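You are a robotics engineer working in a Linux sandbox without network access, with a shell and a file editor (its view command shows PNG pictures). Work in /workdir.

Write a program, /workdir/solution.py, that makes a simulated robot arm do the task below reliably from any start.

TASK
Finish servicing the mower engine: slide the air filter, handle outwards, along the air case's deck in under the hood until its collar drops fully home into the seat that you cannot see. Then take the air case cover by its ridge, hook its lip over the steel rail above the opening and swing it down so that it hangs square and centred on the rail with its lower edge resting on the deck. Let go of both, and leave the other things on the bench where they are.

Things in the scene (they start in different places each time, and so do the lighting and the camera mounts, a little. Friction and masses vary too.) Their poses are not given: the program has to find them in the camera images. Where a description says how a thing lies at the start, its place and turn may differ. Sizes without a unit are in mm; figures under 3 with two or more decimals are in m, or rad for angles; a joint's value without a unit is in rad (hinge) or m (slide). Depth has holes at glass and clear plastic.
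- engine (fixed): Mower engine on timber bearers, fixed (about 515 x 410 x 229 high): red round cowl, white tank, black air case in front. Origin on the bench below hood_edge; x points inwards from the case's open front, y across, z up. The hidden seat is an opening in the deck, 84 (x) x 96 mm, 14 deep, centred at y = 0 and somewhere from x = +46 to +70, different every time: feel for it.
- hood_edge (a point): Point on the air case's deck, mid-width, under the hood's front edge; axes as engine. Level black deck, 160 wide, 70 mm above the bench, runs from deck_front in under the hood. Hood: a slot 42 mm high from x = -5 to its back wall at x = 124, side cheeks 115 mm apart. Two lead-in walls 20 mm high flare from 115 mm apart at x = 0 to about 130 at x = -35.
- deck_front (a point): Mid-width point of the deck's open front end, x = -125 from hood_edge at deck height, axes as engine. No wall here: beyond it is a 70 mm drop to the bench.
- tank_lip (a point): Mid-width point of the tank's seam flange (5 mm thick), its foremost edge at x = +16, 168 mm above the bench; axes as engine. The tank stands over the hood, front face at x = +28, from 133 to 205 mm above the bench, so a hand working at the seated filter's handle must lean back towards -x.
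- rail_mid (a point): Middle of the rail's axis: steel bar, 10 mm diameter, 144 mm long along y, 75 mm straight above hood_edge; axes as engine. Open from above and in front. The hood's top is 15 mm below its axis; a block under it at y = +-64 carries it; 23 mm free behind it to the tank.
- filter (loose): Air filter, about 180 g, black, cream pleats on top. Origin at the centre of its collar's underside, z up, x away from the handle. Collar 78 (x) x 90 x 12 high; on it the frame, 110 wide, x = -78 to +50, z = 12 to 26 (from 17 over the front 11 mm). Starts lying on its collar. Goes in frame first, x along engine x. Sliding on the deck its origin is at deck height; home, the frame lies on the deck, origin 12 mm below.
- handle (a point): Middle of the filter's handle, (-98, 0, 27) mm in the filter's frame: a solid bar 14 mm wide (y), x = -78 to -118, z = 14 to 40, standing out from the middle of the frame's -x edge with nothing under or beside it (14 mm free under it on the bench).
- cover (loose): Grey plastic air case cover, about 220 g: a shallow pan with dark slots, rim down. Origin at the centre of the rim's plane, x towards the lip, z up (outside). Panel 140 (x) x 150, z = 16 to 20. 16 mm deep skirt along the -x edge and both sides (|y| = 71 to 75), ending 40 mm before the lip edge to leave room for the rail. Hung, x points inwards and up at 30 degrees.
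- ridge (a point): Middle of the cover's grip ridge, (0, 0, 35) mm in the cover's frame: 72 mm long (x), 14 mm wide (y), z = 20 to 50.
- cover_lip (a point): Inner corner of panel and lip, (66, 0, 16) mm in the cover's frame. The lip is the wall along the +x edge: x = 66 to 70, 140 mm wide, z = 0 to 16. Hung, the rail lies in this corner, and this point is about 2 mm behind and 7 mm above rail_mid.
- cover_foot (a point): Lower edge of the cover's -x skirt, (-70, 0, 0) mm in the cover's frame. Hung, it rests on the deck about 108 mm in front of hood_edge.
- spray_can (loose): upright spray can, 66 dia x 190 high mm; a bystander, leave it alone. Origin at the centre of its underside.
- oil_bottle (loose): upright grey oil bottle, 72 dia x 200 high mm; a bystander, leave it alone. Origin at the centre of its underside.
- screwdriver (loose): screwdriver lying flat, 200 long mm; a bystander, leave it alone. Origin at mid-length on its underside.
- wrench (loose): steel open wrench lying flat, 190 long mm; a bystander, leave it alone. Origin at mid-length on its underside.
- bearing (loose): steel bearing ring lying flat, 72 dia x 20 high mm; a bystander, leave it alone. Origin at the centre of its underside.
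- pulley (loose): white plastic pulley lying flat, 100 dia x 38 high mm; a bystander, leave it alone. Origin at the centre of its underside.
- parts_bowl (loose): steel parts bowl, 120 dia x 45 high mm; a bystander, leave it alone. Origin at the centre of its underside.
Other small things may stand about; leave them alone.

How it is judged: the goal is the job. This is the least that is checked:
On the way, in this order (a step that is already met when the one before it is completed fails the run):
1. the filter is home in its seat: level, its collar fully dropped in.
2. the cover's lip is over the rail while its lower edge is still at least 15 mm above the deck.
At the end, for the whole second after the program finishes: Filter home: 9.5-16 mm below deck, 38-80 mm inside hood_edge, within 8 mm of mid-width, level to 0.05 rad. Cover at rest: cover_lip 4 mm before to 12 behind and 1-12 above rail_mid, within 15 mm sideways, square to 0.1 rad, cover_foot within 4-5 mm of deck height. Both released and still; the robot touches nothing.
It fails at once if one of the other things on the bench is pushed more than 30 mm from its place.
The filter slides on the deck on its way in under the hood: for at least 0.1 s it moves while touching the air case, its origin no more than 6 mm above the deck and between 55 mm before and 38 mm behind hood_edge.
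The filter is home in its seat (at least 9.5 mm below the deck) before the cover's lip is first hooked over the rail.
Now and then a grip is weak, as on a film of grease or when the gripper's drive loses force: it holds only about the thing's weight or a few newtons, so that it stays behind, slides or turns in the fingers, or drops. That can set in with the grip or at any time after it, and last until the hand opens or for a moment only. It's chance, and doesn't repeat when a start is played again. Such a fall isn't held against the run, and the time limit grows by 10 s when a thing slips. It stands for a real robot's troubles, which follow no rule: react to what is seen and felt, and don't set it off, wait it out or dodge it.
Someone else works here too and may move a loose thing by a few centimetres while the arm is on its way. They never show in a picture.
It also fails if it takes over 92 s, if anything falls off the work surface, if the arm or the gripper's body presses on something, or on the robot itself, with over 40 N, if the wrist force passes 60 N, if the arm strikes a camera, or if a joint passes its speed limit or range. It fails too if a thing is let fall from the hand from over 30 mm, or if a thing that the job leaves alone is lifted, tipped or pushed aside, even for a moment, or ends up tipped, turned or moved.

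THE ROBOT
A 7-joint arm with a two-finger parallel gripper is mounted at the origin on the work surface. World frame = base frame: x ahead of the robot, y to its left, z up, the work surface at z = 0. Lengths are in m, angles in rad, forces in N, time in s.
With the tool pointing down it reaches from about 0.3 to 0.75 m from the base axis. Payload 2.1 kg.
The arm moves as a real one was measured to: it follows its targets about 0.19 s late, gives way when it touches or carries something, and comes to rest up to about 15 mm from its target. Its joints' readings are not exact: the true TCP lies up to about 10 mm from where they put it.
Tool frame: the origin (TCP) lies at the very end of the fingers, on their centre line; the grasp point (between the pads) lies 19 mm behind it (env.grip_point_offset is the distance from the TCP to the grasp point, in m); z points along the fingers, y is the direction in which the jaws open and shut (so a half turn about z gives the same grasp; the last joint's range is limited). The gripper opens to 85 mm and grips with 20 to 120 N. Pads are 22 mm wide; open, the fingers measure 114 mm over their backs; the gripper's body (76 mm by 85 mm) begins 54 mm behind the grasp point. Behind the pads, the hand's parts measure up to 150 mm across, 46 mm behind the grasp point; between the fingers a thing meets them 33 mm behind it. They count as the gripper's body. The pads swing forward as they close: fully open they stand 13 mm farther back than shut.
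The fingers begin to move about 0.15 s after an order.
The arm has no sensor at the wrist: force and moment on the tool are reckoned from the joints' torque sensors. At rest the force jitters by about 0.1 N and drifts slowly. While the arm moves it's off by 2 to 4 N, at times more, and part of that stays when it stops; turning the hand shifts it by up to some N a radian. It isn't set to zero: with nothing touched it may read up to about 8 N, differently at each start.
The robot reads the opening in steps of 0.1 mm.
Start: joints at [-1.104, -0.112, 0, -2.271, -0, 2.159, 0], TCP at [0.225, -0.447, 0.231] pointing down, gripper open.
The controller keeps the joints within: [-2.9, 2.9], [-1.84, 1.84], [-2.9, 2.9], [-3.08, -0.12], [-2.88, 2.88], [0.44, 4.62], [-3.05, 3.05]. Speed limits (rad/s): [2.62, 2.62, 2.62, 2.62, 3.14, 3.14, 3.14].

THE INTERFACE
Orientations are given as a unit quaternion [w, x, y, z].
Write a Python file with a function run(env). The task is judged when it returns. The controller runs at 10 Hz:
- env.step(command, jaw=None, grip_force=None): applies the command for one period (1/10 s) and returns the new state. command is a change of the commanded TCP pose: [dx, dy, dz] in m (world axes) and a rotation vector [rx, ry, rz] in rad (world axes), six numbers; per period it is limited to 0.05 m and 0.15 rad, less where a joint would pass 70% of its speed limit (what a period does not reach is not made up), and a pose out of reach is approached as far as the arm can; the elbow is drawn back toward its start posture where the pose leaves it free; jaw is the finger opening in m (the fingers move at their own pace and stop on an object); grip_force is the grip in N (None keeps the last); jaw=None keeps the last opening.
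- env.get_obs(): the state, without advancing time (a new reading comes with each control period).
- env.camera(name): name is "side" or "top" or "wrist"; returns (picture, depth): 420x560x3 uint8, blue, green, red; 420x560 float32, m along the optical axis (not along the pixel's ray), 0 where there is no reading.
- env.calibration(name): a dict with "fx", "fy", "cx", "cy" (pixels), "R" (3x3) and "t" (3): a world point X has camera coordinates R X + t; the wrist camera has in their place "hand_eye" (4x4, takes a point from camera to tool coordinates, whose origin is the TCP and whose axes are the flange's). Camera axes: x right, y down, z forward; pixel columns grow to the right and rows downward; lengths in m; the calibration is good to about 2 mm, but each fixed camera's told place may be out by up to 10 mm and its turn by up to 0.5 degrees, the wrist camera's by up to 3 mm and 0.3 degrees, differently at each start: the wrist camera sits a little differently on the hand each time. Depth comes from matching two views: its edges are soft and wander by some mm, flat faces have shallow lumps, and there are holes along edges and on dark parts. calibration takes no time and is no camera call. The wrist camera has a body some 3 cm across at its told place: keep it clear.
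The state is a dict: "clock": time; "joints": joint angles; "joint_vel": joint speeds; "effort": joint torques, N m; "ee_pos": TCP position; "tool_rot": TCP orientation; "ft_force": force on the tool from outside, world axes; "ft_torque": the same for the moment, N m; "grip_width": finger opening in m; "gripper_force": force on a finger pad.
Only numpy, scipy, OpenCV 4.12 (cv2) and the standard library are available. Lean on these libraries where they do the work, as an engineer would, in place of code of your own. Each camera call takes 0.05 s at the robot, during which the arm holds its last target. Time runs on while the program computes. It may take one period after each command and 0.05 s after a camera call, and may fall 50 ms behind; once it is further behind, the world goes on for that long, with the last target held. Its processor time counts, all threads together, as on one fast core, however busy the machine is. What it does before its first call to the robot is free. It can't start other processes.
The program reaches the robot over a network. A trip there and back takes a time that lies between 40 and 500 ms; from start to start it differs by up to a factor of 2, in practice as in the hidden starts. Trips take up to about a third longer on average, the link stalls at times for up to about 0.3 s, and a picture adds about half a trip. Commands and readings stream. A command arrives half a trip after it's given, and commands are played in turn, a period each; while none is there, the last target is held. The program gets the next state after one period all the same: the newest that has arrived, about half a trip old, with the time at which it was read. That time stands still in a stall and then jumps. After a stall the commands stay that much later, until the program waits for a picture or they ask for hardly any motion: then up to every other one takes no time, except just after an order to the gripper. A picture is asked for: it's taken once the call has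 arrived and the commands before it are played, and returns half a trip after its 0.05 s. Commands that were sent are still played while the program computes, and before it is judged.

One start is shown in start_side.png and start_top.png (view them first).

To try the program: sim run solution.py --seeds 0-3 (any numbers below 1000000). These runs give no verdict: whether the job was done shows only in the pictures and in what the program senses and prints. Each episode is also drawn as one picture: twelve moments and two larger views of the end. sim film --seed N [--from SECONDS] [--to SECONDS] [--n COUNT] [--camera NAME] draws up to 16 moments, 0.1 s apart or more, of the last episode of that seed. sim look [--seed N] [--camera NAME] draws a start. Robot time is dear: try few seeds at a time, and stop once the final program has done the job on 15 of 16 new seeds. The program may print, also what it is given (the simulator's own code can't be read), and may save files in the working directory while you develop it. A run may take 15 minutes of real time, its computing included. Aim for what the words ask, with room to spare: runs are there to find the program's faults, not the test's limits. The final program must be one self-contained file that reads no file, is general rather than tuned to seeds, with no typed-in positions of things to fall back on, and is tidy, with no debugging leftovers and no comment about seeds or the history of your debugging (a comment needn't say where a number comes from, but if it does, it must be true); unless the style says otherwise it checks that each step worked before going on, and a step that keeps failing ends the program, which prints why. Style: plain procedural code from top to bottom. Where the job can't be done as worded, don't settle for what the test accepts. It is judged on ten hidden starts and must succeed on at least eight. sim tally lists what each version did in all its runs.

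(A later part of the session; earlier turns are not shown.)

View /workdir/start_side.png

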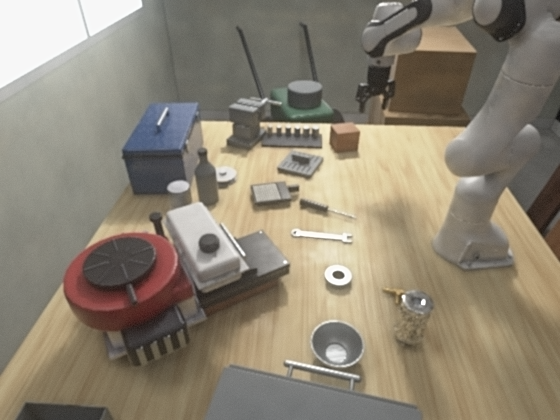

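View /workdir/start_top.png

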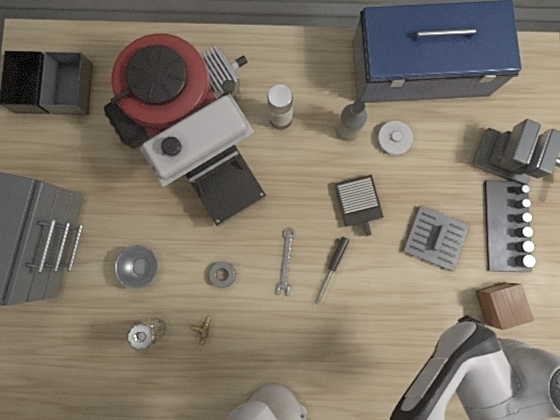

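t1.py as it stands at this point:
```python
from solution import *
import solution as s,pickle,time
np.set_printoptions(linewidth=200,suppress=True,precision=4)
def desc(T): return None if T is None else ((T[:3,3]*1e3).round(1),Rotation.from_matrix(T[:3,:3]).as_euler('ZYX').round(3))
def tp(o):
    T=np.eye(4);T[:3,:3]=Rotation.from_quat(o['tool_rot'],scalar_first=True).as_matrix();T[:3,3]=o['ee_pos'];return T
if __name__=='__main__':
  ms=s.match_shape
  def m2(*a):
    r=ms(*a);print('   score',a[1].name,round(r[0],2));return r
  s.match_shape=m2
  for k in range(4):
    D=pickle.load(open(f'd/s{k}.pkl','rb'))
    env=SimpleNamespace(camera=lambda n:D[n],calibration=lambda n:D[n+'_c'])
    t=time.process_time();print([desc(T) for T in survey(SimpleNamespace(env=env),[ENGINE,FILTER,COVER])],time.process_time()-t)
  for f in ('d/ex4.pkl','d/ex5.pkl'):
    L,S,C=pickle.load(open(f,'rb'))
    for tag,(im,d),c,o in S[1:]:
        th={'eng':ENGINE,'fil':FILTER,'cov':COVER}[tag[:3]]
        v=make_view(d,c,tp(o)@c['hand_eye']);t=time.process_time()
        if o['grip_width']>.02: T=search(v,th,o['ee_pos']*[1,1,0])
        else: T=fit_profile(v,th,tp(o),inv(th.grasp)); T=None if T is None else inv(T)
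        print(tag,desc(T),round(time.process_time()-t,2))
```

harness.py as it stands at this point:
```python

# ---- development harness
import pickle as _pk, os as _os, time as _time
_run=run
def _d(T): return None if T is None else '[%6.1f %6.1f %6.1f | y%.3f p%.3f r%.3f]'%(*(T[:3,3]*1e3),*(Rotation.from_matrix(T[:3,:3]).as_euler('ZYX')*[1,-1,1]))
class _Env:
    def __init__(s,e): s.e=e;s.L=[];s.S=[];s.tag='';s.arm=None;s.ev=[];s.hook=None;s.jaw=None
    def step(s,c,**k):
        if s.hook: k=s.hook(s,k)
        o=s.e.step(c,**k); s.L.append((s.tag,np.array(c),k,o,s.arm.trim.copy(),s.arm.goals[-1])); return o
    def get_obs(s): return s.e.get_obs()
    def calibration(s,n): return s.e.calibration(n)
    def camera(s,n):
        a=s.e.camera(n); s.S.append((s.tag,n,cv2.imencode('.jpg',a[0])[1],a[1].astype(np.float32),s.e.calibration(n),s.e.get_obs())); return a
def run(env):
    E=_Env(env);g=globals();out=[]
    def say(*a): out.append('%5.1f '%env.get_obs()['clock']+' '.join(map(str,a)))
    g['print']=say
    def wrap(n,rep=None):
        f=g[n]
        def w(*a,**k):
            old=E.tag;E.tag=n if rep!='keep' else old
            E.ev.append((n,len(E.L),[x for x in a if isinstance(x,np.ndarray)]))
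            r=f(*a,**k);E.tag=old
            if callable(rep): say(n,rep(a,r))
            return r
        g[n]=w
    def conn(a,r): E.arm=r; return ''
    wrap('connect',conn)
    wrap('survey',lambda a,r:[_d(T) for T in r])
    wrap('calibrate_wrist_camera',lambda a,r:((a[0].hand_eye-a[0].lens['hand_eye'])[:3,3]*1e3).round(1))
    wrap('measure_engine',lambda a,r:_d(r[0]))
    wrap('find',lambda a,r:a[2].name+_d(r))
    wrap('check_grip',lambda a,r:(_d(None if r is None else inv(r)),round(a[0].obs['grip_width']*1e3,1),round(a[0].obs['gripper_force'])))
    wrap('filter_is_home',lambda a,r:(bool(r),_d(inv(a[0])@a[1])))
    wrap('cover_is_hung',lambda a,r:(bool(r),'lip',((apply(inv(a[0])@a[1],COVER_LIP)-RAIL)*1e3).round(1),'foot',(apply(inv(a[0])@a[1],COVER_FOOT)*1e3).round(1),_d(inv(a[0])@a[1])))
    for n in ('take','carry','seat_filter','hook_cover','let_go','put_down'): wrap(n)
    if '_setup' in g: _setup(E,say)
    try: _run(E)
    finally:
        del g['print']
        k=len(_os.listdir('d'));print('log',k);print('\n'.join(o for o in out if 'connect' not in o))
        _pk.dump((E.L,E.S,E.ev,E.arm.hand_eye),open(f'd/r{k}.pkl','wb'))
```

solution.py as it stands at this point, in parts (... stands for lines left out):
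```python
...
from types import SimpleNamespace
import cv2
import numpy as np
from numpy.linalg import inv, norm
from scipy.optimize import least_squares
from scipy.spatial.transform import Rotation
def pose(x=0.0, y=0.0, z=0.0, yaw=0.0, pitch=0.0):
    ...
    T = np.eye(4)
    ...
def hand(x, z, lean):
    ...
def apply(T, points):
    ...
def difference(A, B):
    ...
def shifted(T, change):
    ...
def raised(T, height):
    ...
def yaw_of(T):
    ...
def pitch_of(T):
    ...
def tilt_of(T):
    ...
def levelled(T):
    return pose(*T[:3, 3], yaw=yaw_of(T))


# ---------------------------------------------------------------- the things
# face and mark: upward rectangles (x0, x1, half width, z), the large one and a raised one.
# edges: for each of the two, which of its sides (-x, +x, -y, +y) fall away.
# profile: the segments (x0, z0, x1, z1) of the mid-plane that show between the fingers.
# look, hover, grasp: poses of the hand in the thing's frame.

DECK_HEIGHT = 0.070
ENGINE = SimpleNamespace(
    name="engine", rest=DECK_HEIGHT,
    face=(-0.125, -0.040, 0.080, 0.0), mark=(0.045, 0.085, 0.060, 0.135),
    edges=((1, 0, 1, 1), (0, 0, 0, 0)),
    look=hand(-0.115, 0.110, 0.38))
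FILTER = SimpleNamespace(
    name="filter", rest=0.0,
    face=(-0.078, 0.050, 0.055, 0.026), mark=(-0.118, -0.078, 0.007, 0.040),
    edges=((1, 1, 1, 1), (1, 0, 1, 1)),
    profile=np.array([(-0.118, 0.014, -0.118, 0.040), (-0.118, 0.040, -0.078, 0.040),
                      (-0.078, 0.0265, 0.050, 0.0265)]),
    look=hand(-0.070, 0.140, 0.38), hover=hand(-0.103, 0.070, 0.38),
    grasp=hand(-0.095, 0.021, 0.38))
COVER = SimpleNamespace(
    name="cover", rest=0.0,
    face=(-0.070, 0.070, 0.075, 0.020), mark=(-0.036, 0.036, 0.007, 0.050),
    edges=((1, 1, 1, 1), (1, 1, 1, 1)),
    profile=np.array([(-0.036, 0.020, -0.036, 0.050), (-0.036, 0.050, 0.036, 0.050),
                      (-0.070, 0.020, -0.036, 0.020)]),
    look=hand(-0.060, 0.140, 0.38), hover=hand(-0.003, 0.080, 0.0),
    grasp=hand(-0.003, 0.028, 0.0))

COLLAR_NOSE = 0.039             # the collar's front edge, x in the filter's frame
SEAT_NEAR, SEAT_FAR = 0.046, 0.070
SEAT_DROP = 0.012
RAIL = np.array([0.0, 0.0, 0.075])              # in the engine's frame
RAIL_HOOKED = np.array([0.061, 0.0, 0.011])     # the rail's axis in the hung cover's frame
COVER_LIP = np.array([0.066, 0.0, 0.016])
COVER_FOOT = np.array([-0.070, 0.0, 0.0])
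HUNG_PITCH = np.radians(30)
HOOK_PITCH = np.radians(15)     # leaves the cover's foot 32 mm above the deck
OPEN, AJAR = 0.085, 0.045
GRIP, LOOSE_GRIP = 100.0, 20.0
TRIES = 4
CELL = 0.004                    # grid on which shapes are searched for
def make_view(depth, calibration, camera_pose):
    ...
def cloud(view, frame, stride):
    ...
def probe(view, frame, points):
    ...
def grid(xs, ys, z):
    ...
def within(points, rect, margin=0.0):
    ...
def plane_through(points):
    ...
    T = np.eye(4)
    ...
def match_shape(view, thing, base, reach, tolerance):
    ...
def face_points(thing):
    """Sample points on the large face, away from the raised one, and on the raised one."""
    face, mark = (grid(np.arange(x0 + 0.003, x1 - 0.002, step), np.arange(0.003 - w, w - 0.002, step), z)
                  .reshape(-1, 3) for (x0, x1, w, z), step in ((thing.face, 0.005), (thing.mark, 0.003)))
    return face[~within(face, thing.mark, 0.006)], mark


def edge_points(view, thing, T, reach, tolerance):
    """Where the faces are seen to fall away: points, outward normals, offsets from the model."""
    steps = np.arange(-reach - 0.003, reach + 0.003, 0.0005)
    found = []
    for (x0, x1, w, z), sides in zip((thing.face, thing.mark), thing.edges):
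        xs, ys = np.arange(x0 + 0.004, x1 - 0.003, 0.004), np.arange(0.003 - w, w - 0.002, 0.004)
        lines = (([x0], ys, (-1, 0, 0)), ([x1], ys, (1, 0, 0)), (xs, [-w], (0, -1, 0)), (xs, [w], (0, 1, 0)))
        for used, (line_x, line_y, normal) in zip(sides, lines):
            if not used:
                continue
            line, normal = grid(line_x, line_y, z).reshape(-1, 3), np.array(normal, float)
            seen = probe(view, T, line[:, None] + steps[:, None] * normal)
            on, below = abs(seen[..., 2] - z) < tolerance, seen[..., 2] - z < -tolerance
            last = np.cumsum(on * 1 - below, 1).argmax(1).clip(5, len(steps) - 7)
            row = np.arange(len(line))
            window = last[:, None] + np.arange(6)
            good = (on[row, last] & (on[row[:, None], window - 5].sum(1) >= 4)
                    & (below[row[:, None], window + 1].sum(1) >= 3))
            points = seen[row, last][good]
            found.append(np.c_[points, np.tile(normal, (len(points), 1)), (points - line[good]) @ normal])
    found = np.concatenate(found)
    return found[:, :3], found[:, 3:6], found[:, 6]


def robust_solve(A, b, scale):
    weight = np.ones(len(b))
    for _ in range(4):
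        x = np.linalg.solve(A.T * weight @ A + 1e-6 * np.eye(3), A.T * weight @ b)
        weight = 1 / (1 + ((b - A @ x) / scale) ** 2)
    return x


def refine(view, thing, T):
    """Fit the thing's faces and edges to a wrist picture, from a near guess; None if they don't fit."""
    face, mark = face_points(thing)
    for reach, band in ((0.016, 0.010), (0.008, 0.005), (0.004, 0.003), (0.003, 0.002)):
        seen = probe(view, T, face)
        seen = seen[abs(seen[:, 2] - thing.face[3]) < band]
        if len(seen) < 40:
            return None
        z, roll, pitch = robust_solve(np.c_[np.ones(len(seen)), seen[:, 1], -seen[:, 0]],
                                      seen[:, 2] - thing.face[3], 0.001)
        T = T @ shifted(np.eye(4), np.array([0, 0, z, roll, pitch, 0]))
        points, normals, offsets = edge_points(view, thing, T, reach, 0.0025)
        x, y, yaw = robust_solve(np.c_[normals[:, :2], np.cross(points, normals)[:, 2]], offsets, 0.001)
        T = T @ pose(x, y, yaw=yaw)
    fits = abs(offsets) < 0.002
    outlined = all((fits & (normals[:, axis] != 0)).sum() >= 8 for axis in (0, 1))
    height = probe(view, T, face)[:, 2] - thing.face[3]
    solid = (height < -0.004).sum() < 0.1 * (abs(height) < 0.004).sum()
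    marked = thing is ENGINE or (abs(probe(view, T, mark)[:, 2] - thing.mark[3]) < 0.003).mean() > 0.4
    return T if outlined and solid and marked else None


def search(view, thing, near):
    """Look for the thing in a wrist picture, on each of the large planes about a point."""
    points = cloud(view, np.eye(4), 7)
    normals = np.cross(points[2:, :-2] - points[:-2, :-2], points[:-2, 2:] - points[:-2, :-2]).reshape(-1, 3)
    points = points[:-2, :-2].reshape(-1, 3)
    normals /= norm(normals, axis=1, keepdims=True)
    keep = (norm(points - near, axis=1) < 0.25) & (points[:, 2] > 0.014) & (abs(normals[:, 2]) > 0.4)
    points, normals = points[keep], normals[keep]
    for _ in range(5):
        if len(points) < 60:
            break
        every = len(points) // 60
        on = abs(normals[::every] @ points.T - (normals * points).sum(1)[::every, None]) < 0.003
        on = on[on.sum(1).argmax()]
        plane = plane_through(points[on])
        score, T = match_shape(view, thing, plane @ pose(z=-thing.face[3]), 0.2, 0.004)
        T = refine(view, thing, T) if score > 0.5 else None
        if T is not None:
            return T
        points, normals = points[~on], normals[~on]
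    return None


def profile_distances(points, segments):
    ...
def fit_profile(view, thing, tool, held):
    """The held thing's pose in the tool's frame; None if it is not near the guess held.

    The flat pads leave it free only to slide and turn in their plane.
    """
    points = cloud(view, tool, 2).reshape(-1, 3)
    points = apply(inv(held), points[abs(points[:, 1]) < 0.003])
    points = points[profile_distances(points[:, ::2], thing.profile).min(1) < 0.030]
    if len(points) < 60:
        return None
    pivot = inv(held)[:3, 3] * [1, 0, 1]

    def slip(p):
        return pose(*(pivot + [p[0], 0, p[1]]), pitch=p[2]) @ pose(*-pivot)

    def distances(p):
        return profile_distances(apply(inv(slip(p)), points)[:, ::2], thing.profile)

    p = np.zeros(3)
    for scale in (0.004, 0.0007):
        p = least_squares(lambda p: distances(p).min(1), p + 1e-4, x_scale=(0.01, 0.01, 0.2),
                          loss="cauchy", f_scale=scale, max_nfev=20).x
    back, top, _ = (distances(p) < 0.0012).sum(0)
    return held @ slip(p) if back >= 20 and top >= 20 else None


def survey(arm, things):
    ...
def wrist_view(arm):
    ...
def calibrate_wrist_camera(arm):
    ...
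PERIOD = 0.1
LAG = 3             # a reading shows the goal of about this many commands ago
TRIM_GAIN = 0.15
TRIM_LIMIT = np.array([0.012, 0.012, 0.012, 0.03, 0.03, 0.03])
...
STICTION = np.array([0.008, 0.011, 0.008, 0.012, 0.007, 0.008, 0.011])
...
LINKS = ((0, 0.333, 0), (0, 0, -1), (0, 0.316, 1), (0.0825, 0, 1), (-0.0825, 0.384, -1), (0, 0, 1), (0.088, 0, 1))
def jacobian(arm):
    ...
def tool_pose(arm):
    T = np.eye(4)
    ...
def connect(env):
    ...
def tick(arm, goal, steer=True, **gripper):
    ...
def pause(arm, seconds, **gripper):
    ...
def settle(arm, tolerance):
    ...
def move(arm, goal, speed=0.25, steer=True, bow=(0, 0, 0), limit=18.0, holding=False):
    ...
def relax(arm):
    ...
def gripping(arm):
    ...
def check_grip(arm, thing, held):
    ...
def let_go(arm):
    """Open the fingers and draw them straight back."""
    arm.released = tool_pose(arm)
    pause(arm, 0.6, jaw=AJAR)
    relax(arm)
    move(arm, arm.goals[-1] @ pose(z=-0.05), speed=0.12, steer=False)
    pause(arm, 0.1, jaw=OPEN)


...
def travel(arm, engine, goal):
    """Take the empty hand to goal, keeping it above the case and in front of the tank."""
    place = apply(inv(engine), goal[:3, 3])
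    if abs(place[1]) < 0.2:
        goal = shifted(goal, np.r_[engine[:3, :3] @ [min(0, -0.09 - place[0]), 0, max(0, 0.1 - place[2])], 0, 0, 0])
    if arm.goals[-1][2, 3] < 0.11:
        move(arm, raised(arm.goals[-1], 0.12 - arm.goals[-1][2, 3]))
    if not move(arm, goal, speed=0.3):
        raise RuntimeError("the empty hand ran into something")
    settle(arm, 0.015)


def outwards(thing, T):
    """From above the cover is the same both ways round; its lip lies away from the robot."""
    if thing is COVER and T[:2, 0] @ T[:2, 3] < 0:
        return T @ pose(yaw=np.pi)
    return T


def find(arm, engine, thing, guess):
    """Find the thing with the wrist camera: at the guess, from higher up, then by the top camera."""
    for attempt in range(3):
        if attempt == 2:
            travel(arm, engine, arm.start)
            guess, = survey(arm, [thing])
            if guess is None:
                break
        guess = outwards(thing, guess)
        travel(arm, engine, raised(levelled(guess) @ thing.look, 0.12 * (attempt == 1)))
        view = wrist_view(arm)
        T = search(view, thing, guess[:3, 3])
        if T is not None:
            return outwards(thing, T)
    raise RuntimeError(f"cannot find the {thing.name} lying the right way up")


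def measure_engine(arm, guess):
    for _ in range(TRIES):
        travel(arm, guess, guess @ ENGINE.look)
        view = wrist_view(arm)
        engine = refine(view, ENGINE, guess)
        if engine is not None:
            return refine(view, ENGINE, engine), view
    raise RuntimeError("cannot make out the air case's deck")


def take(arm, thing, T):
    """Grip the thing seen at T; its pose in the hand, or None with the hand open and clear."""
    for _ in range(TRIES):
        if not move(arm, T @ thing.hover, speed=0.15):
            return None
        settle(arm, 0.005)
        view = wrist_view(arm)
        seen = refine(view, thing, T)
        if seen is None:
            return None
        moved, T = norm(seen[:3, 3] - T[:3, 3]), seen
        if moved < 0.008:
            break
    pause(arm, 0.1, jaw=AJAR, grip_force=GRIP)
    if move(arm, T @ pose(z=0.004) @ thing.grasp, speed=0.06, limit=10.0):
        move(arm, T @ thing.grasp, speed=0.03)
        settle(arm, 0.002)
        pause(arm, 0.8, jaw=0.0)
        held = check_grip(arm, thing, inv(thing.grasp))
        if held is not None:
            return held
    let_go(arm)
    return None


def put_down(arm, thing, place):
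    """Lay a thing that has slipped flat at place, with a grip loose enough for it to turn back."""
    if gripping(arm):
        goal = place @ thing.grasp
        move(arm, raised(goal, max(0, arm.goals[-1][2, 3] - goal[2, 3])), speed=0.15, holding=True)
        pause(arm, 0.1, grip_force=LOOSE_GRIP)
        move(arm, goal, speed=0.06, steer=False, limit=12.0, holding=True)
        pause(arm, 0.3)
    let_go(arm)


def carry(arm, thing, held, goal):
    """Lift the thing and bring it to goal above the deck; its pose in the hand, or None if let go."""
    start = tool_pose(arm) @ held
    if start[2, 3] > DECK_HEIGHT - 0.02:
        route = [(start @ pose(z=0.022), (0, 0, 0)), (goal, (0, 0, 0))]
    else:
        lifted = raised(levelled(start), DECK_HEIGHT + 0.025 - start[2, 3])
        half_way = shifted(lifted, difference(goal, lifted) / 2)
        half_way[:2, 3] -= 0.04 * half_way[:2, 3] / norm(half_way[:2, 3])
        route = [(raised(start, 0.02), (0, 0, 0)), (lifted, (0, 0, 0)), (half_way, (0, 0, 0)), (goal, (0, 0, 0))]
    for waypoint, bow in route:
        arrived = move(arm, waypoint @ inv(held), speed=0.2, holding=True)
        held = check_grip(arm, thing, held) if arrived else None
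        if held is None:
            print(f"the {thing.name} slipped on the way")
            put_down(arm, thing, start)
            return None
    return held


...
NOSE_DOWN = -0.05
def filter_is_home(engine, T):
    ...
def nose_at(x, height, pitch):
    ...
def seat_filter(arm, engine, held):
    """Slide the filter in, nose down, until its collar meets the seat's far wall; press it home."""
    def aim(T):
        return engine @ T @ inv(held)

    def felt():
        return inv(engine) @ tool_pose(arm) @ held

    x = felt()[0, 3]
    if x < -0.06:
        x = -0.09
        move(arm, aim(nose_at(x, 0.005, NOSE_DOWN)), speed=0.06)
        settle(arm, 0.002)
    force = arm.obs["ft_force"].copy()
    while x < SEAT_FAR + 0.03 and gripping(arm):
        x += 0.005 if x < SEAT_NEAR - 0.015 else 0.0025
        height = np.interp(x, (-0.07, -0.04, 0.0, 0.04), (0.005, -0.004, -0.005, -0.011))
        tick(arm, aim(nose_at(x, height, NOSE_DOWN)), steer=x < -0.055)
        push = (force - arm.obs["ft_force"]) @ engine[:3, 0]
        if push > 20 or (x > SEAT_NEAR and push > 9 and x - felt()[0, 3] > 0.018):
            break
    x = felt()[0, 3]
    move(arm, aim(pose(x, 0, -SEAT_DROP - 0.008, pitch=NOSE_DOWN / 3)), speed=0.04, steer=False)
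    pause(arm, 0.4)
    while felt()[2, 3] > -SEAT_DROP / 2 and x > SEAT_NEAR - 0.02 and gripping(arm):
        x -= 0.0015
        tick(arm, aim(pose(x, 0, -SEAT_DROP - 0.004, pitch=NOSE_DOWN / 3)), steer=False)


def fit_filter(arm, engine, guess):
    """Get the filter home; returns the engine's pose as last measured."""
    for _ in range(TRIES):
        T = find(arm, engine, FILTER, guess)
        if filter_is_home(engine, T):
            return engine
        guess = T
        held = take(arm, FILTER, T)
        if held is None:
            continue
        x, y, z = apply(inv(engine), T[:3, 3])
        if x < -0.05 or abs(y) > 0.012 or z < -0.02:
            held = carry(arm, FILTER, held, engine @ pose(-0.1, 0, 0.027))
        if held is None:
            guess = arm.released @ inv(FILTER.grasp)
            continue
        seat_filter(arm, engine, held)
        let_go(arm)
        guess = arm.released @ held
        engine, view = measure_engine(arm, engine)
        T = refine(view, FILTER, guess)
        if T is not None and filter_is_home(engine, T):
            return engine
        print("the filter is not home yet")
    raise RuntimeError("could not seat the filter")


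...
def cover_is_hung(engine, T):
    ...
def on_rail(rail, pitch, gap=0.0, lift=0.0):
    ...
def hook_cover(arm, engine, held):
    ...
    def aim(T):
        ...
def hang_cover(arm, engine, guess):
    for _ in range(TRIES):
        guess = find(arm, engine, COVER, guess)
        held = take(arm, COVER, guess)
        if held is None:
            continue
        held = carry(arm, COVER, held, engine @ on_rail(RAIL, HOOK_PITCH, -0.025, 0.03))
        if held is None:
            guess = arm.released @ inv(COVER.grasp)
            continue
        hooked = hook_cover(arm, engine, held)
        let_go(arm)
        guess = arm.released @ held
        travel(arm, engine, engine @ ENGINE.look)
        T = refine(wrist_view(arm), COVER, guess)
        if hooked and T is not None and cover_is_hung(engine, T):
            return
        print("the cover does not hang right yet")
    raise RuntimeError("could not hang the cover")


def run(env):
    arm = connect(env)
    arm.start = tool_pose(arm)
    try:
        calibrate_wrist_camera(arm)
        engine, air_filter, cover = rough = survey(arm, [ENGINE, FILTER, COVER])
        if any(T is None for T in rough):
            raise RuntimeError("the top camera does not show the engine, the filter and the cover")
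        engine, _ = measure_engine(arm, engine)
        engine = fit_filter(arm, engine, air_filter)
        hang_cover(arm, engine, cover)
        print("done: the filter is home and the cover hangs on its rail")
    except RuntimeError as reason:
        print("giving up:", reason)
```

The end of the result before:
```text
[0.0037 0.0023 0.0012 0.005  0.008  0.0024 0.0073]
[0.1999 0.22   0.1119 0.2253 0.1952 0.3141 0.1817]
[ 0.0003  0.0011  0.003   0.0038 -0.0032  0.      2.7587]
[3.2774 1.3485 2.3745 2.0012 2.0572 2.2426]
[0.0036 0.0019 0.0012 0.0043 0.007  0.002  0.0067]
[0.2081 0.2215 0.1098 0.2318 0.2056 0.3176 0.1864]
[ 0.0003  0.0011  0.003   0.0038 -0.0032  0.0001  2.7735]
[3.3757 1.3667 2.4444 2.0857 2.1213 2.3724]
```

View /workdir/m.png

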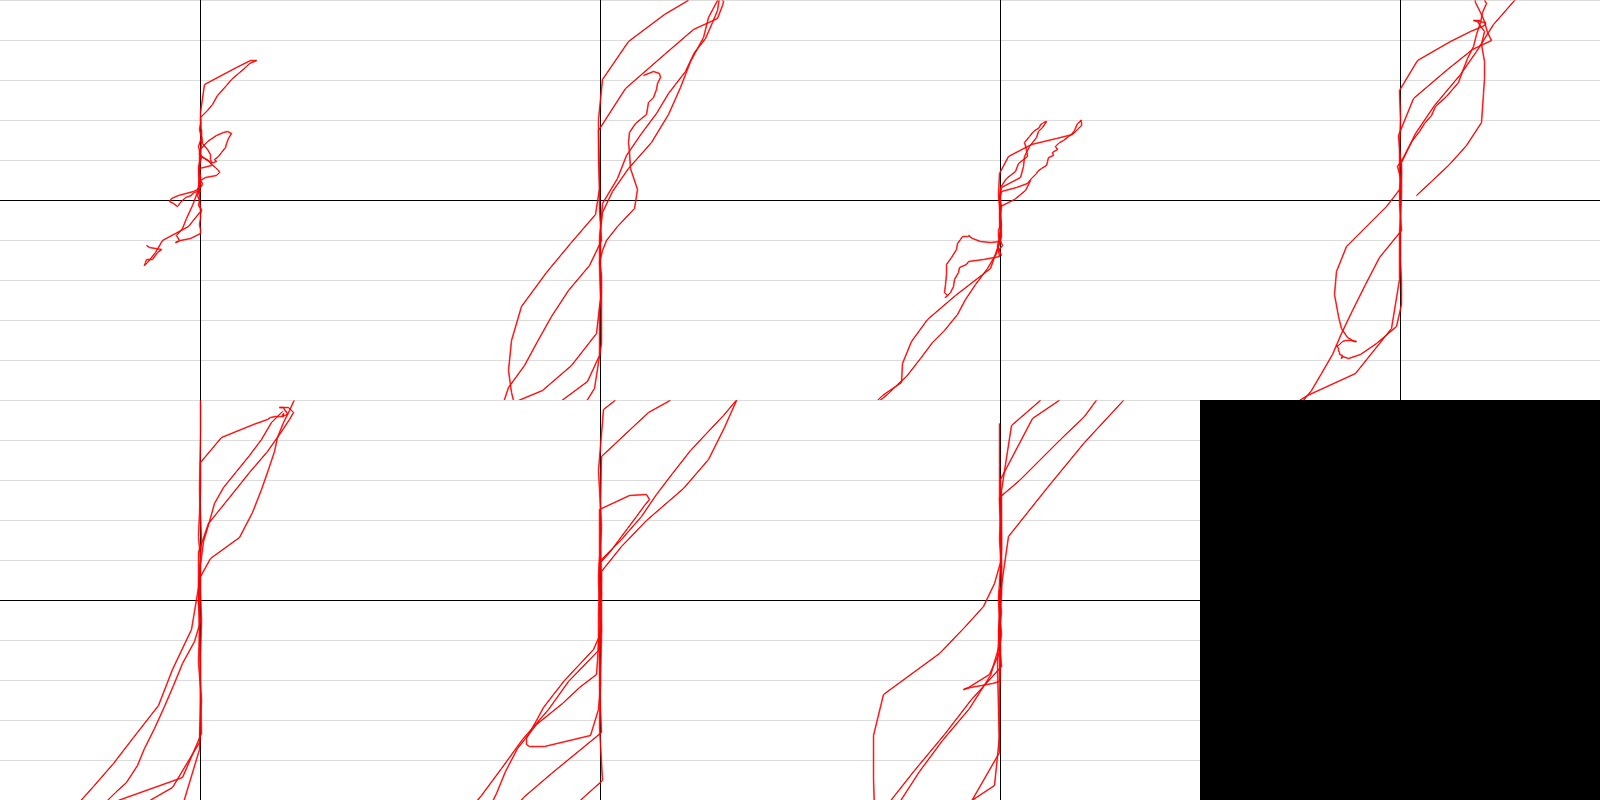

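```bash
cd /workdir; cat > a2.py <<'E'
from t1 import *
np.set_printoptions(linewidth=220,suppress=True,precision=1)
L,S,ev,HE=pickle.load(open('d/r6.pkl','rb'))
g=pose(.672,.225,.075,yaw=.5)
for t in (5.1,33.7,51.8,53.5):
    s=min(S,key=lambda s:abs(s[5]['clock']-t));v=make_view(s[3],s[4],tp(s[5])@HE)
    E=refine(v,ENGINE,g);E=refine(v,ENGINE,E);print(desc(E),abs(s[5]['joint_vel']).max()*1e3,s[5]['joints']*10)
    P=cloud(v,E,1).reshape(-1,3);m=(abs(P[:,1])<.05)&(abs(P[:,0])<.009)&(P[:,2]>.068)&(P[:,2]<.085)
    Q=P[m];r=least_squares(lambda c:norm(Q[:,::2]-c,axis=1)-.005,[0,.075],loss='cauchy',f_scale=.0005);print('rail',r.x*1e3)
    xs=np.arange(-.06,.05,.004)
    m=(abs(P[:,1])>.015)&(abs(P[:,1])<.045)&(P[:,2]<.02)&(P[:,2]>.005)
    if t>6:print(np.array([np.median(P[m&(abs(P[:,0]-x)<.002),2]) for x in xs])*1e3)
    m=(abs(P[:,1])<.003)&(P[:,2]<.035)&(P[:,2]>.02)
    if t>6:print(np.array([np.median(P[m&(abs(P[:,0]-x)<.002),2]) for x in xs])*1e3)
s=min(S,key=lambda s:abs(s[5]['clock']-9.5));v=make_view(s[3],s[4],tp(s[5])@HE)
F=search(v,FILTER,np.array([.52,-.35,0]));P=cloud(v,F,1).reshape(-1,3);m=(abs(P[:,1])<.04)&(P[:,2]>.02)&(P[:,2]<.033)
print(np.array([np.median(P[m&(abs(P[:,0]-x)<.002),2]) for x in np.arange(-.076,.05,.004)])*1e3, np.median(P[within(P,FILTER.mark,-.002)&(P[:,2]>.03),2])*1e3)
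E
python3 -W ignore a2.py
```

```text
(array([672.2, 224.7,  74.9]), array([ 0.5, -0. , -0. ])) 60.725178906355566 [  0.1   0.7   2.7 -23.5   2.1  27.8  -4.3]
rail [ 0.4 75.2]
(array([674.8, 225.7,  75.9]), array([ 0.5, -0. , -0. ])) 68.21919748371162 [  2.2   0.7   0.7 -23.6   2.2  28.   -4.2]
rail [ 0.2 75.1]
[ nan  nan  nan  nan  nan  nan  nan  nan  nan 10.  10.7 14.2 14.2 14.1 14.2 14.2 14.2 14.1 14.  12.9 12.7 12.3 12.7 12.3 12.6  nan  nan  nan]
[25.6 28.2 28.3 28.2 28.2 28.2 28.4 28.3 28.2 28.  25.7 24.2 20.1  nan  nan  nan  nan 35.  32.1  nan 27.   nan 20.1  nan  nan  nan  nan  nan]
(array([672.1, 225.3,  75.3]), array([ 0.5, -0. , -0. ])) 14.145282956927053 [  2.2   0.2   0.7 -24.    2.1  28.   -4.1]
rail [ 0.4 75. ]
[ nan  nan  nan  nan  nan  nan  nan  nan  nan  nan  nan  9.8 13.7 14.  14.  14.  14.  13.9 13.9 13.7 13.1 12.4 12.2 12.4 12.4  nan  nan  nan]
[ nan 23.3 27.7 28.2 28.4 28.3 28.5 28.2 28.4 28.2 28.3 27.7 25.7 21.7 20.4  nan  nan 34.7  nan 27.7 25.7 21.8  nan  nan  nan  nan  nan  nan]
(array([672.5, 223.9,  75. ]), array([ 0.5, -0. , -0. ])) 26.147343433503845 [  2.3   0.8   0.5 -22.7   1.8  27.2  -3.6]
rail [ 0.2 75.1]
[ nan  nan  nan  nan  nan  nan  nan  nan  nan  nan  nan  9.9 13.9 14.2 14.1 14.2 14.2 14.1 14.  13.8 13.  12.6 12.7  nan  nan  nan  nan  nan]
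[ nan 23.6 28.3 28.4 28.3 27.9 27.9 27.8 27.9 27.9 27.9 27.3 23.2 21.7  nan  nan  nan 31.6 28.4  nan  nan  nan  nan  nan  nan  nan  nan  nan]
[25.8 26.2 26.3 26.3 26.4 26.4 26.5 26.6 26.4 25.4 25.3 25.4 25.2 25.4 25.4 25.7 25.3 25.8 25.7 25.9 25.7 26.  26.  26.2 25.9 26.2 26.1 26.3 26.3 26.5 26.8 27.7] 39.68635860422677
```

```bash
cd /workdir; python3 - <<'E'
s=open('part1.py').read()
s=s.replace("""                      (-0.078, 0.0265, 0.050, 0.0265)]),""","""                      (-0.078, 0.026, -0.043, 0.026), (-0.043, 0.0246, 0.044, 0.0246)]),""")
s=s.replace("COLLAR_NOSE = ","PLEATS = (-0.043, 0.044, 0.048, 0.0246)         # as the wrist camera shows them, just below the frame's top\nCOLLAR_NOSE = ")
s=s.replace("""    return face[~within(face, thing.mark, 0.006)], mark
""","""    if thing is FILTER:
        face[within(face, PLEATS), 2] = PLEATS[3]
    return face[~within(face, thing.mark, 0.006)], mark
""")
a=s.index("def refine");b=s.index("def search")
s=s[:a]+'''def refine(view, thing, T):
    """Fit the thing's faces and edges to a wrist picture, from a near guess; None if they don't fit."""
    def heights(points):
        return probe(view, T, points)[:, 2] - points[:, 2]

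    face, mark = face_points(thing)
    for reach, band in ((0.016, 0.010), (0.008, 0.005), (0.004, 0.003), (0.003, 0.002)):
        height = heights(face)
        on = abs(height) < band
        if on.sum() < 40:
            return None
        z, roll, pitch = robust_solve(np.c_[np.ones(on.sum()), face[on, 1], -face[on, 0]], height[on])
        T = T @ shifted(np.eye(4), np.array([0, 0, z, roll, pitch, 0]))
        points, normals, offsets = edge_points(view, thing, T, reach)
        x, y, yaw = robust_solve(np.c_[normals[:, :2], np.cross(points, normals)[:, 2]], offsets)
        T = T @ pose(x, y, yaw=yaw)
    x0, x1, w, z = thing.face
    beside = grid(np.linspace(x0, x1, 20), [-w - 0.008, w + 0.008], z).reshape(-1, 3)
    outlined = all(((abs(offsets) < 0.002) & (normals[:, axis] != 0)).sum() >= 8 for axis in (0, 1))
    solid = (heights(face) < -0.004).sum() < 0.1 * on.sum()
    bounded = (abs(heights(beside)) < 0.002).mean() < 0.3
    marked = thing is ENGINE or (abs(heights(mark)) < 0.003).mean() > 0.4
    return T if outlined and solid and bounded and marked else None


'''+s[b:]
s=s.replace("def edge_points(view, thing, T, reach, tolerance):","def edge_points(view, thing, T, reach):")
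s=s.replace("on, below = abs(seen[..., 2] - z) < tolerance, seen[..., 2] - z < -tolerance","on, below = abs(seen[..., 2] - z) < 0.0025, seen[..., 2] - z < -0.0025")
s=s.replace("def robust_solve(A, b, scale):\n","def robust_solve(A, b):\n    \"\"\"Least squares that discounts residuals of more than about a millimetre.\"\"\"\n").replace("((b - A @ x) / scale)","((b - A @ x) / 0.001)")
s=s.replace("back, top, _ = (distances(p) < 0.0012).sum(0)","back, top = (distances(p) < 0.0012).sum(0)[:2]")
open('part1.py','w').write(s)
E
cat > part2.py <<'E'


# ---------------------------------------------------------------- moving

PERIOD = 0.1
TRIM_LIMIT = np.array([0.015, 0.015, 0.015, 0.04, 0.04, 0.04])


def tool_pose(arm):
    T = np.eye(4)
    T[:3, :3] = Rotation.from_quat(np.roll(arm.obs["tool_rot"], -1)).as_matrix()
    T[:3, 3] = arm.obs["ee_pos"]
    return T


def connect(env):
    """The arm's record.  Its command is its goal plus a trim that makes up for its sag."""
    lens = env.calibration("wrist")
    arm = SimpleNamespace(env=env, obs=env.get_obs(), lens=lens, hand_eye=np.array(lens["hand_eye"]),
                          trim=np.zeros(6))
    arm.start = arm.goal = arm.command = arm.released = tool_pose(arm)
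    return arm


def tick(arm, goal, **gripper):
    command = shifted(goal, arm.trim)
    arm.obs = arm.env.step(difference(command, arm.command), **gripper)
    arm.command, arm.goal = command, goal


def pause(arm, seconds, **gripper):
    for _ in range(round(seconds / PERIOD)):
        tick(arm, arm.goal, **gripper)


def rest(arm):
    """Wait out the arm's lag, then until fresh readings show the hand still."""
    pause(arm, 0.4)
    for _ in range(12):
        before, clock = tool_pose(arm), arm.obs["clock"]
        pause(arm, PERIOD)
        creep = difference(tool_pose(arm), before)
        if arm.obs["clock"] > clock + PERIOD / 2 and norm(creep[:3]) < 0.0006 and norm(creep[3:]) < 0.002:
            break


def settle(arm, tolerance):
    """Come to rest, and correct the trim until the hand is within tolerance of its goal."""
    rest(arm)
    for _ in range(3):
        error = difference(arm.goal, tool_pose(arm))
        if norm(error[:3]) < tolerance and norm(error[3:]) < 6 * tolerance:
            break
        arm.trim = (arm.trim + error).clip(-TRIM_LIMIT, TRIM_LIMIT)
        rest(arm)


def move(arm, goal, speed, limit=18.0, holding=False):
    """Move smoothly to goal; False if stopped by a force over limit or by a grip that was lost."""
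    start, force, trim = arm.goal, arm.obs["ft_force"].copy(), arm.trim
    change = difference(goal, start)
    count = int(max(norm(change[:3]) / speed, norm(change[3:]) / 0.6) / PERIOD) + 3
    for t in np.arange(1, count + 1) / count:
        share = t * t * (3 - 2 * t)
        if norm(change[:3]) > 0.07:
            arm.trim = trim * (1 - share)
        tick(arm, shifted(start, share * change))
        if norm(arm.obs["ft_force"] - force) > limit:
            relax(arm)
            return False
        if holding and not gripping(arm):
            return False
    return True


def relax(arm):
    """Stop pressing: bring the command back to where the hand is."""
    arm.goal, arm.trim = arm.command, np.zeros(6)
    move(arm, tool_pose(arm), 0.25, limit=np.inf)


def gripping(arm):
    return 0.008 < arm.obs["grip_width"] < 0.018


def check_grip(arm, view, thing, held):
    """How the thing sits in the hand in this picture; None if gone or slipped too far to use."""
    held = fit_profile(view, thing, tool_pose(arm), held) if gripping(arm) else None
    if held is None:
        return None
    slip = thing.grasp @ held
    shift = apply(slip, thing.grasp[:3, 3]) - thing.grasp[:3, 3]
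    return held if abs(pitch_of(slip)) < 0.2 and abs(shift[0]) < 0.02 and abs(shift[2]) < 0.010 else None


def let_go(arm):
    """Open the fingers and draw them straight back."""
    relax(arm)
    arm.released = tool_pose(arm)
    pause(arm, 0.5, jaw=AJAR)
    move(arm, arm.goal @ pose(z=-0.05), 0.12)
    pause(arm, PERIOD, jaw=OPEN)


# ---------------------------------------------------------------- finding and taking

def travel(arm, engine, goal):
    """Take the empty hand to goal, keeping it above the case and in front of the tank."""
    x, y, z = apply(inv(engine), goal[:3, 3])
    if abs(y) < 0.2:
        goal = engine @ pose(min(0, -0.09 - x), 0, max(0, 0.1 - z)) @ inv(engine) @ goal
    if arm.goal[2, 3] < 0.11:
        move(arm, raised(arm.goal, 0.12 - arm.goal[2, 3]), 0.2)
    if not move(arm, goal, 0.3):
        raise RuntimeError("the empty hand ran into something")
    rest(arm)


def outwards(thing, T):
    """From above the cover is the same both ways round; its lip lies away from the robot."""
    if thing is COVER and T[:2, 0] @ T[:2, 3] < 0:
        return T @ pose(yaw=np.pi)
    return T


def find(arm, engine, thing, guess):
    """Find the thing with the wrist camera: at the guess, from higher up, then by the top camera."""
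    for attempt in range(3):
        if attempt == 2:
            travel(arm, engine, arm.start)
            guess, = survey(arm, [thing])
            if guess is None:
                break
        guess = outwards(thing, guess)
        travel(arm, engine, raised(levelled(guess) @ thing.look, 0.12 * (attempt == 1)))
        view = wrist_view(arm)
        T = refine(view, thing, guess)
        if T is None:
            T = search(view, thing, guess[:3, 3])
        if T is not None:
            return outwards(thing, T)
    raise RuntimeError(f"cannot find the {thing.name} lying the right way up")


def measure_engine(arm, guess):
    """Look at the deck from close by; returns the engine's pose and the picture."""
    for _ in range(TRIES):
        travel(arm, guess, guess @ ENGINE.look)
        view = wrist_view(arm)
        engine = refine(view, ENGINE, guess)
        if engine is not None:
            return engine, view
    raise RuntimeError("cannot make out the air case's deck")


def take(arm, thing, T):
    """Grip the thing seen at T; its pose in the hand, or None with the hand open and clear."""
    for _ in range(TRIES):
        if not move(arm, T @ thing.hover, 0.15):
            return None
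        rest(arm)
        seen = refine(wrist_view(arm), thing, T)
        if seen is None:
            return None
        moved, T = norm(seen[:3, 3] - T[:3, 3]), seen
        if moved < 0.010:
            break
    pause(arm, PERIOD, jaw=AJAR, grip_force=GRIP)
    if move(arm, T @ pose(z=0.002) @ thing.grasp, 0.06, limit=10.0):
        arm.goal = T @ thing.grasp
        settle(arm, 0.003)
        pause(arm, 0.7, jaw=0.0)
        held = check_grip(arm, wrist_view(arm), thing, inv(thing.grasp))
        if held is not None:
            return held
    print(f"no good grip on the {thing.name}")
    let_go(arm)
    return None


def put_down(arm, thing, place):
    """Lay a thing that has slipped flat at place, with a grip loose enough for it to turn back."""
    if gripping(arm):
        goal = place @ thing.grasp
        move(arm, raised(goal, max(0, arm.goal[2, 3] - goal[2, 3])), 0.15, holding=True)
        pause(arm, PERIOD, grip_force=LOOSE_GRIP)
        move(arm, goal, 0.06, limit=12.0, holding=True)
        rest(arm)
    let_go(arm)


def carry(arm, thing, held, goal):
    """Lift the thing and bring it to goal above the deck; its pose in the hand, or None if let go."""
    start = tool_pose(arm) @ held
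    if start[2, 3] > DECK_HEIGHT - 0.02:
        route = [start @ pose(z=0.024), goal]
    else:
        lifted = raised(levelled(start), DECK_HEIGHT + 0.028 - start[2, 3])
        half_way = shifted(lifted, difference(goal, lifted) / 2)
        half_way[:2, 3] -= 0.04 * half_way[:2, 3] / norm(half_way[:2, 3])   # clear of the tall things behind
        route = [raised(start, 0.025), lifted, half_way, goal]
    for waypoint in route:
        arrived = move(arm, waypoint @ inv(held), 0.2, holding=True)
        held = check_grip(arm, wrist_view(arm), thing, held) if arrived else None
        if held is None:
            print(f"the {thing.name} slipped on the way")
            put_down(arm, thing, start)
            return None
    return held


# ---------------------------------------------------------------- the filter

NOSE_DOWN = -0.05


def filter_is_home(engine, T):
    local = inv(engine) @ T
    x, y, z = local[:3, 3]
    return (SEAT_NEAR - 0.007 < x < SEAT_FAR + 0.007 and abs(y) < 0.007
            and z < -SEAT_DROP + 0.002 and tilt_of(local) < 0.04)


def nose_at(x, height):
    """The filter, nose down, with its origin at x and its collar's front edge at height."""
    return pose(x, 0, height - COLLAR_NOSE * np.sin(NOSE_DOWN), pitch=NOSE_DOWN)


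def seat_filter(arm, engine, held):
    """Slide the filter in, nose down, until its collar meets the seat's far wall; press it home.

    The heights asked for lie below the deck, so that the arm's give holds the collar on it.
    """
    def aim(T):
        return engine @ T @ inv(held)

    def felt():
        return apply(inv(engine) @ tool_pose(arm), held[:3, 3])

    x = felt()[0]
    if x < SEAT_NEAR - 0.015:
        x = -0.09
        if not move(arm, aim(nose_at(x, 0.005)), 0.06, holding=True):
            return
        settle(arm, 0.003)

    force, track = arm.obs["ft_force"].copy(), [x] * 3
    while x < SEAT_FAR + 0.04 and gripping(arm):
        x += 0.005 if x < SEAT_NEAR - 0.01 else 0.003
        height = np.interp(x, (-0.09, -0.05, -0.01, 0.05), (0.005, -0.008, -0.009, -0.016))
        tick(arm, aim(nose_at(x, height)))
        track.append(felt()[0])
        push = (force - arm.obs["ft_force"]) @ engine[:3, 0]
        stalled = track[-1] - track[-3] < 0.001 and x - track[-1] > 0.015
        if push > 20 or (stalled and push > 6):
            break
    x = track[-1]
    if x < SEAT_NEAR - 0.015 or not gripping(arm):
        return
    move(arm, aim(pose(x, 0, -SEAT_DROP - 0.009, pitch=NOSE_DOWN / 3)), 0.06, holding=True)
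    rest(arm)

    # If it has ridden over the seat, draw it back until it drops.
    view = wrist_view(arm)
    deck, now_held = refine(view, ENGINE, engine), check_grip(arm, view, FILTER, held)
    if deck is None or now_held is None:
        return
    if (inv(deck) @ tool_pose(arm) @ now_held)[2, 3] > -SEAT_DROP / 2:
        print("the filter has not dropped; drawing it back")
        level = felt()[2]
        while felt()[2] > level - SEAT_DROP / 2 and x > SEAT_NEAR - 0.025 and gripping(arm):
            x -= 0.002
            tick(arm, aim(pose(x, 0, -SEAT_DROP - 0.006)))


def fit_filter(arm, engine, guess):
    """Get the filter home; returns the engine's pose as last measured."""
    for _ in range(TRIES):
        guess = find(arm, engine, FILTER, guess)
        held = take(arm, FILTER, guess)
        if held is None:
            continue
        x, y, z = apply(inv(engine), guess[:3, 3])
        if x < -0.11 or abs(y) > 0.04 or z < -0.02:
            held = carry(arm, FILTER, held, engine @ pose(-0.1, 0, 0.028))
        if held is None:
            guess = arm.released @ inv(FILTER.grasp)
            continue
        seat_filter(arm, engine, held)
        let_go(arm)
        guess = arm.released @ held
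        engine, view = measure_engine(arm, engine)
        T = refine(view, FILTER, guess)
        if T is None:
            T = search(view, FILTER, guess[:3, 3])
        if T is not None and filter_is_home(engine, T):
            return engine
        print("the filter is not home yet")
    raise RuntimeError("could not seat the filter")


# ---------------------------------------------------------------- the cover

def cover_is_hung(engine, T):
    local = inv(engine) @ T
    x, y, z = apply(local, COVER_LIP) - RAIL
    return (-0.002 < x < 0.008 and abs(y) < 0.010 and 0.003 < z < 0.011
            and abs(apply(local, COVER_FOOT)[2]) < 0.003 and abs(yaw_of(local)) < 0.06)


def on_rail(rail, pitch, gap, lift):
    """The cover's pose about the rail, with a gap between lip and rail and lifted off it."""
    return pose(*rail, pitch=pitch) @ pose(*(np.array([gap, 0, lift]) - RAIL_HOOKED))


def hook_cover(arm, engine, held):
    """Lower the lip behind the rail, draw it back against it and swing the cover down on to the deck.

    True if the lip was felt to go over the rail.  Negative gaps and lifts press on the rail.
    """
    def go(gap, lift, speed):
        return move(arm, engine @ on_rail(RAIL, HOOK_PITCH, gap, lift) @ inv(held), speed, holding=True)

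    def felt_rail():
        return apply(inv(engine) @ tool_pose(arm) @ held, RAIL_HOOKED)

    for gap in (0.006, 0.011, 0.001):
        if not go(gap, 0.024, 0.06):
            return False
        settle(arm, 0.002)
        go(gap, -0.008, 0.035)
        rest(arm)
        now_held = check_grip(arm, wrist_view(arm), COVER, held)
        if not gripping(arm):
            return False
        held = held if now_held is None else now_held
        if felt_rail()[2] < RAIL[2] + 0.009:
            break
    else:
        return False
    go(-0.010, -0.007, 0.04)
    rest(arm)
    rail = felt_rail() * [1, 0, 1]
    for pitch in np.linspace(HOOK_PITCH, HUNG_PITCH + 0.03, 15):
        tick(arm, engine @ on_rail(rail, pitch, -0.006, -0.006) @ inv(held))
    rest(arm)
    return True


def hang_cover(arm, engine, guess):
    for _ in range(TRIES):
        guess = find(arm, engine, COVER, guess)
        held = take(arm, COVER, guess)
        if held is None:
            continue
        held = carry(arm, COVER, held, engine @ on_rail(RAIL, HOOK_PITCH, -0.025, 0.030))
        if held is None:
            guess = arm.released @ inv(COVER.grasp)
            continue
        hooked = hook_cover(arm, engine, held)
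        let_go(arm)
        guess = arm.released @ held
        travel(arm, engine, engine @ pose(z=0.03) @ ENGINE.look)
        view = wrist_view(arm)
        T = refine(view, COVER, guess)
        if T is None:
            T = search(view, COVER, guess[:3, 3])
        if hooked and T is not None and cover_is_hung(engine, outwards(COVER, T)):
            return
        print("the cover does not hang right yet")
    raise RuntimeError("could not hang the cover")


def run(env):
    arm = connect(env)
    try:
        calibrate_wrist_camera(arm)
        engine, air_filter, cover = rough = survey(arm, [ENGINE, FILTER, COVER])
        if any(T is None for T in rough):
            raise RuntimeError("the top camera does not show the engine, the filter and the cover")
        engine, _ = measure_engine(arm, engine)
        engine = fit_filter(arm, engine, air_filter)
        hang_cover(arm, engine, cover)
        print("done: the filter is home and the cover hangs on its rail")
    except RuntimeError as reason:
        print("giving up:", reason)
E
cat part1.py part2.py > solution.py; sed -i 's/s.arm.goals\[-1\]/s.arm.goal/' harness.py; python3 t1.py | grep -v score; cat solution.py harness.py > dev.py; sim run dev.py --seeds 2-3
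```

```text
[(array([679.8, 126.8,  70. ]), array([0.698, 0.   , 0.   ])), (array([607.7, -77.6,   0. ]), array([-0.,  0.,  0.])), (array([ 535.7, -405.6,    0. ]), array([-2.967,  0.   ,  0.   ]))] 0.894548868
[(array([667.2, 221.8,  70. ]), array([0.698, 0.   , 0.   ])), (array([ 539.1, -333.6,    0. ]), array([0.349, 0.   , 0.   ])), (array([635.1, -57.6,   0. ]), array([-3.142,  0.   ,  0.   ]))] 0.8118150249999998
[(array([671.8, 229. ,  70. ]), array([0.524, 0.   , 0.   ])), (array([ 516.1, -334.8,    0. ]), array([-0.349,  0.   ,  0.   ])), (array([584.1, -30.8,   0. ]), array([-2.793,  0.   ,  0.   ]))] 0.8294264879999997
[(array([703.4, 120.7,  70. ]), array([0.524, 0.   , 0.   ])), (array([ 659.2, -171.3,    0. ]), array([0., 0., 0.])), (array([ 415.2, -235.3,    0. ]), array([-2.967,  0.   ,  0.   ]))] 0.9131811409999999
cover (array([582.7, -40.6,   3.3]), array([-2.847,  0.005,  0.021])) 0.11
cover2 (array([581.1, -36.3,   4.3]), array([-2.844,  0.002,  0.009])) 0.12
engine (array([674.6, 223.7,  75. ]), array([ 0.496, -0.008, -0.016])) 0.11
engine2 (array([672.6, 227.3,  75.6]), array([ 0.5  , -0.007, -0.008])) 0.1
filter None 0.54
filter2 None 0.54
filter3 None 0.45
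filter4 (array([-109.1,   -0. ,    2.2]), array([0.   , 0.014, 3.142])) 0.04
filter5 (array([-109.5,   -0. ,   -7. ]), array([0.   , 0.022, 3.142])) 0.05
filter (array([ 528.5, -354.7,    5.1]), array([-0.386, -0.009, -0.011])) 0.12
filter2 (array([ 529.3, -354. ,    5.5]), array([-0.383, -0.008, -0.008])) 0.13
filter3 (array([ 530.4, -353.1,    5.7]), array([-0.385, -0.011, -0.003])) 0.11
filter4 (array([-111.3,   -0. ,   21.8]), array([ 0.   , -0.366,  3.142])) 0.04
filter5 (array([-111.1,   -0. ,   21.7]), array([ 0.   , -0.381,  3.142])) 0.03
cover0 (array([582.1, -40.4,  -0.1]), array([-2.837, -0.   ,  0.022])) 0.11
cover (array([582.5, -38.1,   3.3]), array([-2.845,  0.006,  0.018])) 0.11
cover2 (array([582.2, -36.7,   3.5]), array([-2.84 ,  0.007,  0.016])) 0.11
cover3 (array([ 4.8, -0. , 23.4]), array([0.   , 0.009, 3.142])) 0.04
cover4 (array([ 4.7, -0. , 23.4]), array([0.   , 0.01 , 3.142])) 0.04
seed 2: ran (48.91 s, 0.77 s of it while the program computed)
  peaks (forces smoothed over 0.04 s; joint_speed as a share of its limit): {'wrist_N': 11.84, 'joint_speed': 0.3}; upsets: ['filter was moved 19 mm at 6.5 s']
  printed:
    log 9
      0.2 calibrate_wrist_camera [-1.8  1.1  0. ]
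      1.1 survey ['[ 671.9  230.9   70.0 | y0.524 p-0.000 r0.000]', '[ 516.2 -333.0    0.0 | y-0.349 p-0.000 r0.000]', '[ 584.2  -33.0    0.0 | y-2.793 p-0.000 r0.000]']
      4.9 measure_engine [ 672.1  224.7   74.6 | y0.501 p0.006 r-0.010]
      7.5 find filter[ 526.5 -354.9    4.5 | y-0.384 p0.006 r-0.008]
     12.2 check_grip ('[ -94.8   -0.0   21.8 | y0.000 p0.367 r3.142]', 11.8, 99)
     12.8 check_grip ('[ -94.6   -0.0   21.9 | y0.000 p0.374 r3.142]', 11.8, 99)
     13.5 check_grip ('[ -94.6   -0.0   21.8 | y0.000 p0.374 r3.142]', 11.8, 99)
     15.0 check_grip ('[ -94.6   -0.0   21.8 | y0.000 p0.373 r3.142]', 11.8, 99)
     16.5 check_grip ('[ -94.6   -0.0   21.9 | y0.000 p0.373 r3.142]', 11.8, 98)
     23.6 check_grip ('[ -94.7   -0.0   21.9 | y0.000 p0.356 r3.142]', 11.8, 99)
     26.8 measure_engine [ 672.3  224.8   75.1 | y0.498 p0.008 r-0.008]
     26.8 filter_is_home (True, '[  63.0    0.6  -11.9 | y-0.003 p-0.001 r-0.001]')
     28.5 find cover[ 580.1  -37.7    3.7 | y0.299 p0.003 r-0.011]
     33.8 check_grip ('[  -2.9   -0.0   29.0 | y0.000 p-0.003 r3.142]', 11.9, 100)
     34.3 check_grip ('[  -2.8   -0.0   29.0 | y0.000 p-0.003 r3.142]', 11.9, 99)
     35.1 check_grip ('[  -2.9   -0.0   29.0 | y0.000 p-0.003 r3.142]', 11.9, 99)
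     36.0 check_grip ('[  -2.9   -0.0   29.0 | y0.000 p-0.003 r3.142]', 11.9, 99)
     37.0 check_grip ('[  -2.9   -0.0   29.0 | y0.000 p-0.003 r3.142]', 11.9, 99)
     41.2 check_grip ('[  -3.0   -0.0   29.0 | y0.000 p-0.008 r3.142]', 11.9, 100)
     47.6 cover_is_hung (True, 'lip', array([1.9, 0.7, 7. ]), 'foot', array([-1.076e+02, -5.000e-01, -1.000e-01]), '[ -47.1    0.2   35.0 | y0.010 p0.526 r-0.004]')
     47.6 done: the filter is home and the cover hangs on its rail
seed 3: ran (44.41 s, 0.97 s of it while the program computed)
  peaks (forces smoothed over 0.04 s; joint_speed as a share of its limit): {'wrist_N': 38.22, 'joint_speed': 0.7}; upsets: ['filter was moved 25 mm at 2.9 s']
  printed:
    log 8
      0.1 calibrate_wrist_camera [0.8 1.  0. ]
      1.0 survey ['[ 682.4  126.3   70.0 | y0.698 p-0.000 r0.000]', '[ 610.3  -78.1    0.0 | y-0.000 p-0.000 r0.000]', '[ 538.3 -406.1    0.0 | y-2.967 p-0.000 r0.000]']
      4.9 measure_engine [ 685.9  128.3   75.4 | y0.686 p0.000 r-0.019]
      7.0 find filter[ 601.3  -55.7    6.3 | y-0.004 p0.010 r-0.014]
     12.6 check_grip ('[ -93.4   -0.0   22.0 | y0.000 p0.375 r3.142]', 11.7, 99)
     13.2 check_grip ('[ -93.3   -0.0   22.0 | y0.000 p0.381 r3.142]', 11.7, 98)
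     13.9 check_grip (None, 11.5, 98)
     13.9 the filter slipped on the way
     20.8 find filter[ 591.8  -57.3    5.2 | y-0.040 p0.010 r-0.010]
     27.4 check_grip ('[ -95.2   -0.0   20.2 | y0.000 p0.379 r3.142]', 11.8, 99)
     27.9 check_grip ('[ -95.0   -0.0   20.3 | y0.000 p0.393 r3.142]', 11.8, 98)
     28.6 check_grip (None, 11.8, 98)
     28.6 the filter slipped on the way
     35.4 find filter[ 626.9  -49.7    5.8 | y-0.025 p0.011 r-0.009]
     38.8 no good grip on the filter
     43.0 giving up: the empty hand ran into something
seed 2 drawn, picture: /workdir/pics/film_10_2.png
seed 3 drawn, picture: /workdir/pics/film_10_3.png
2 run
```

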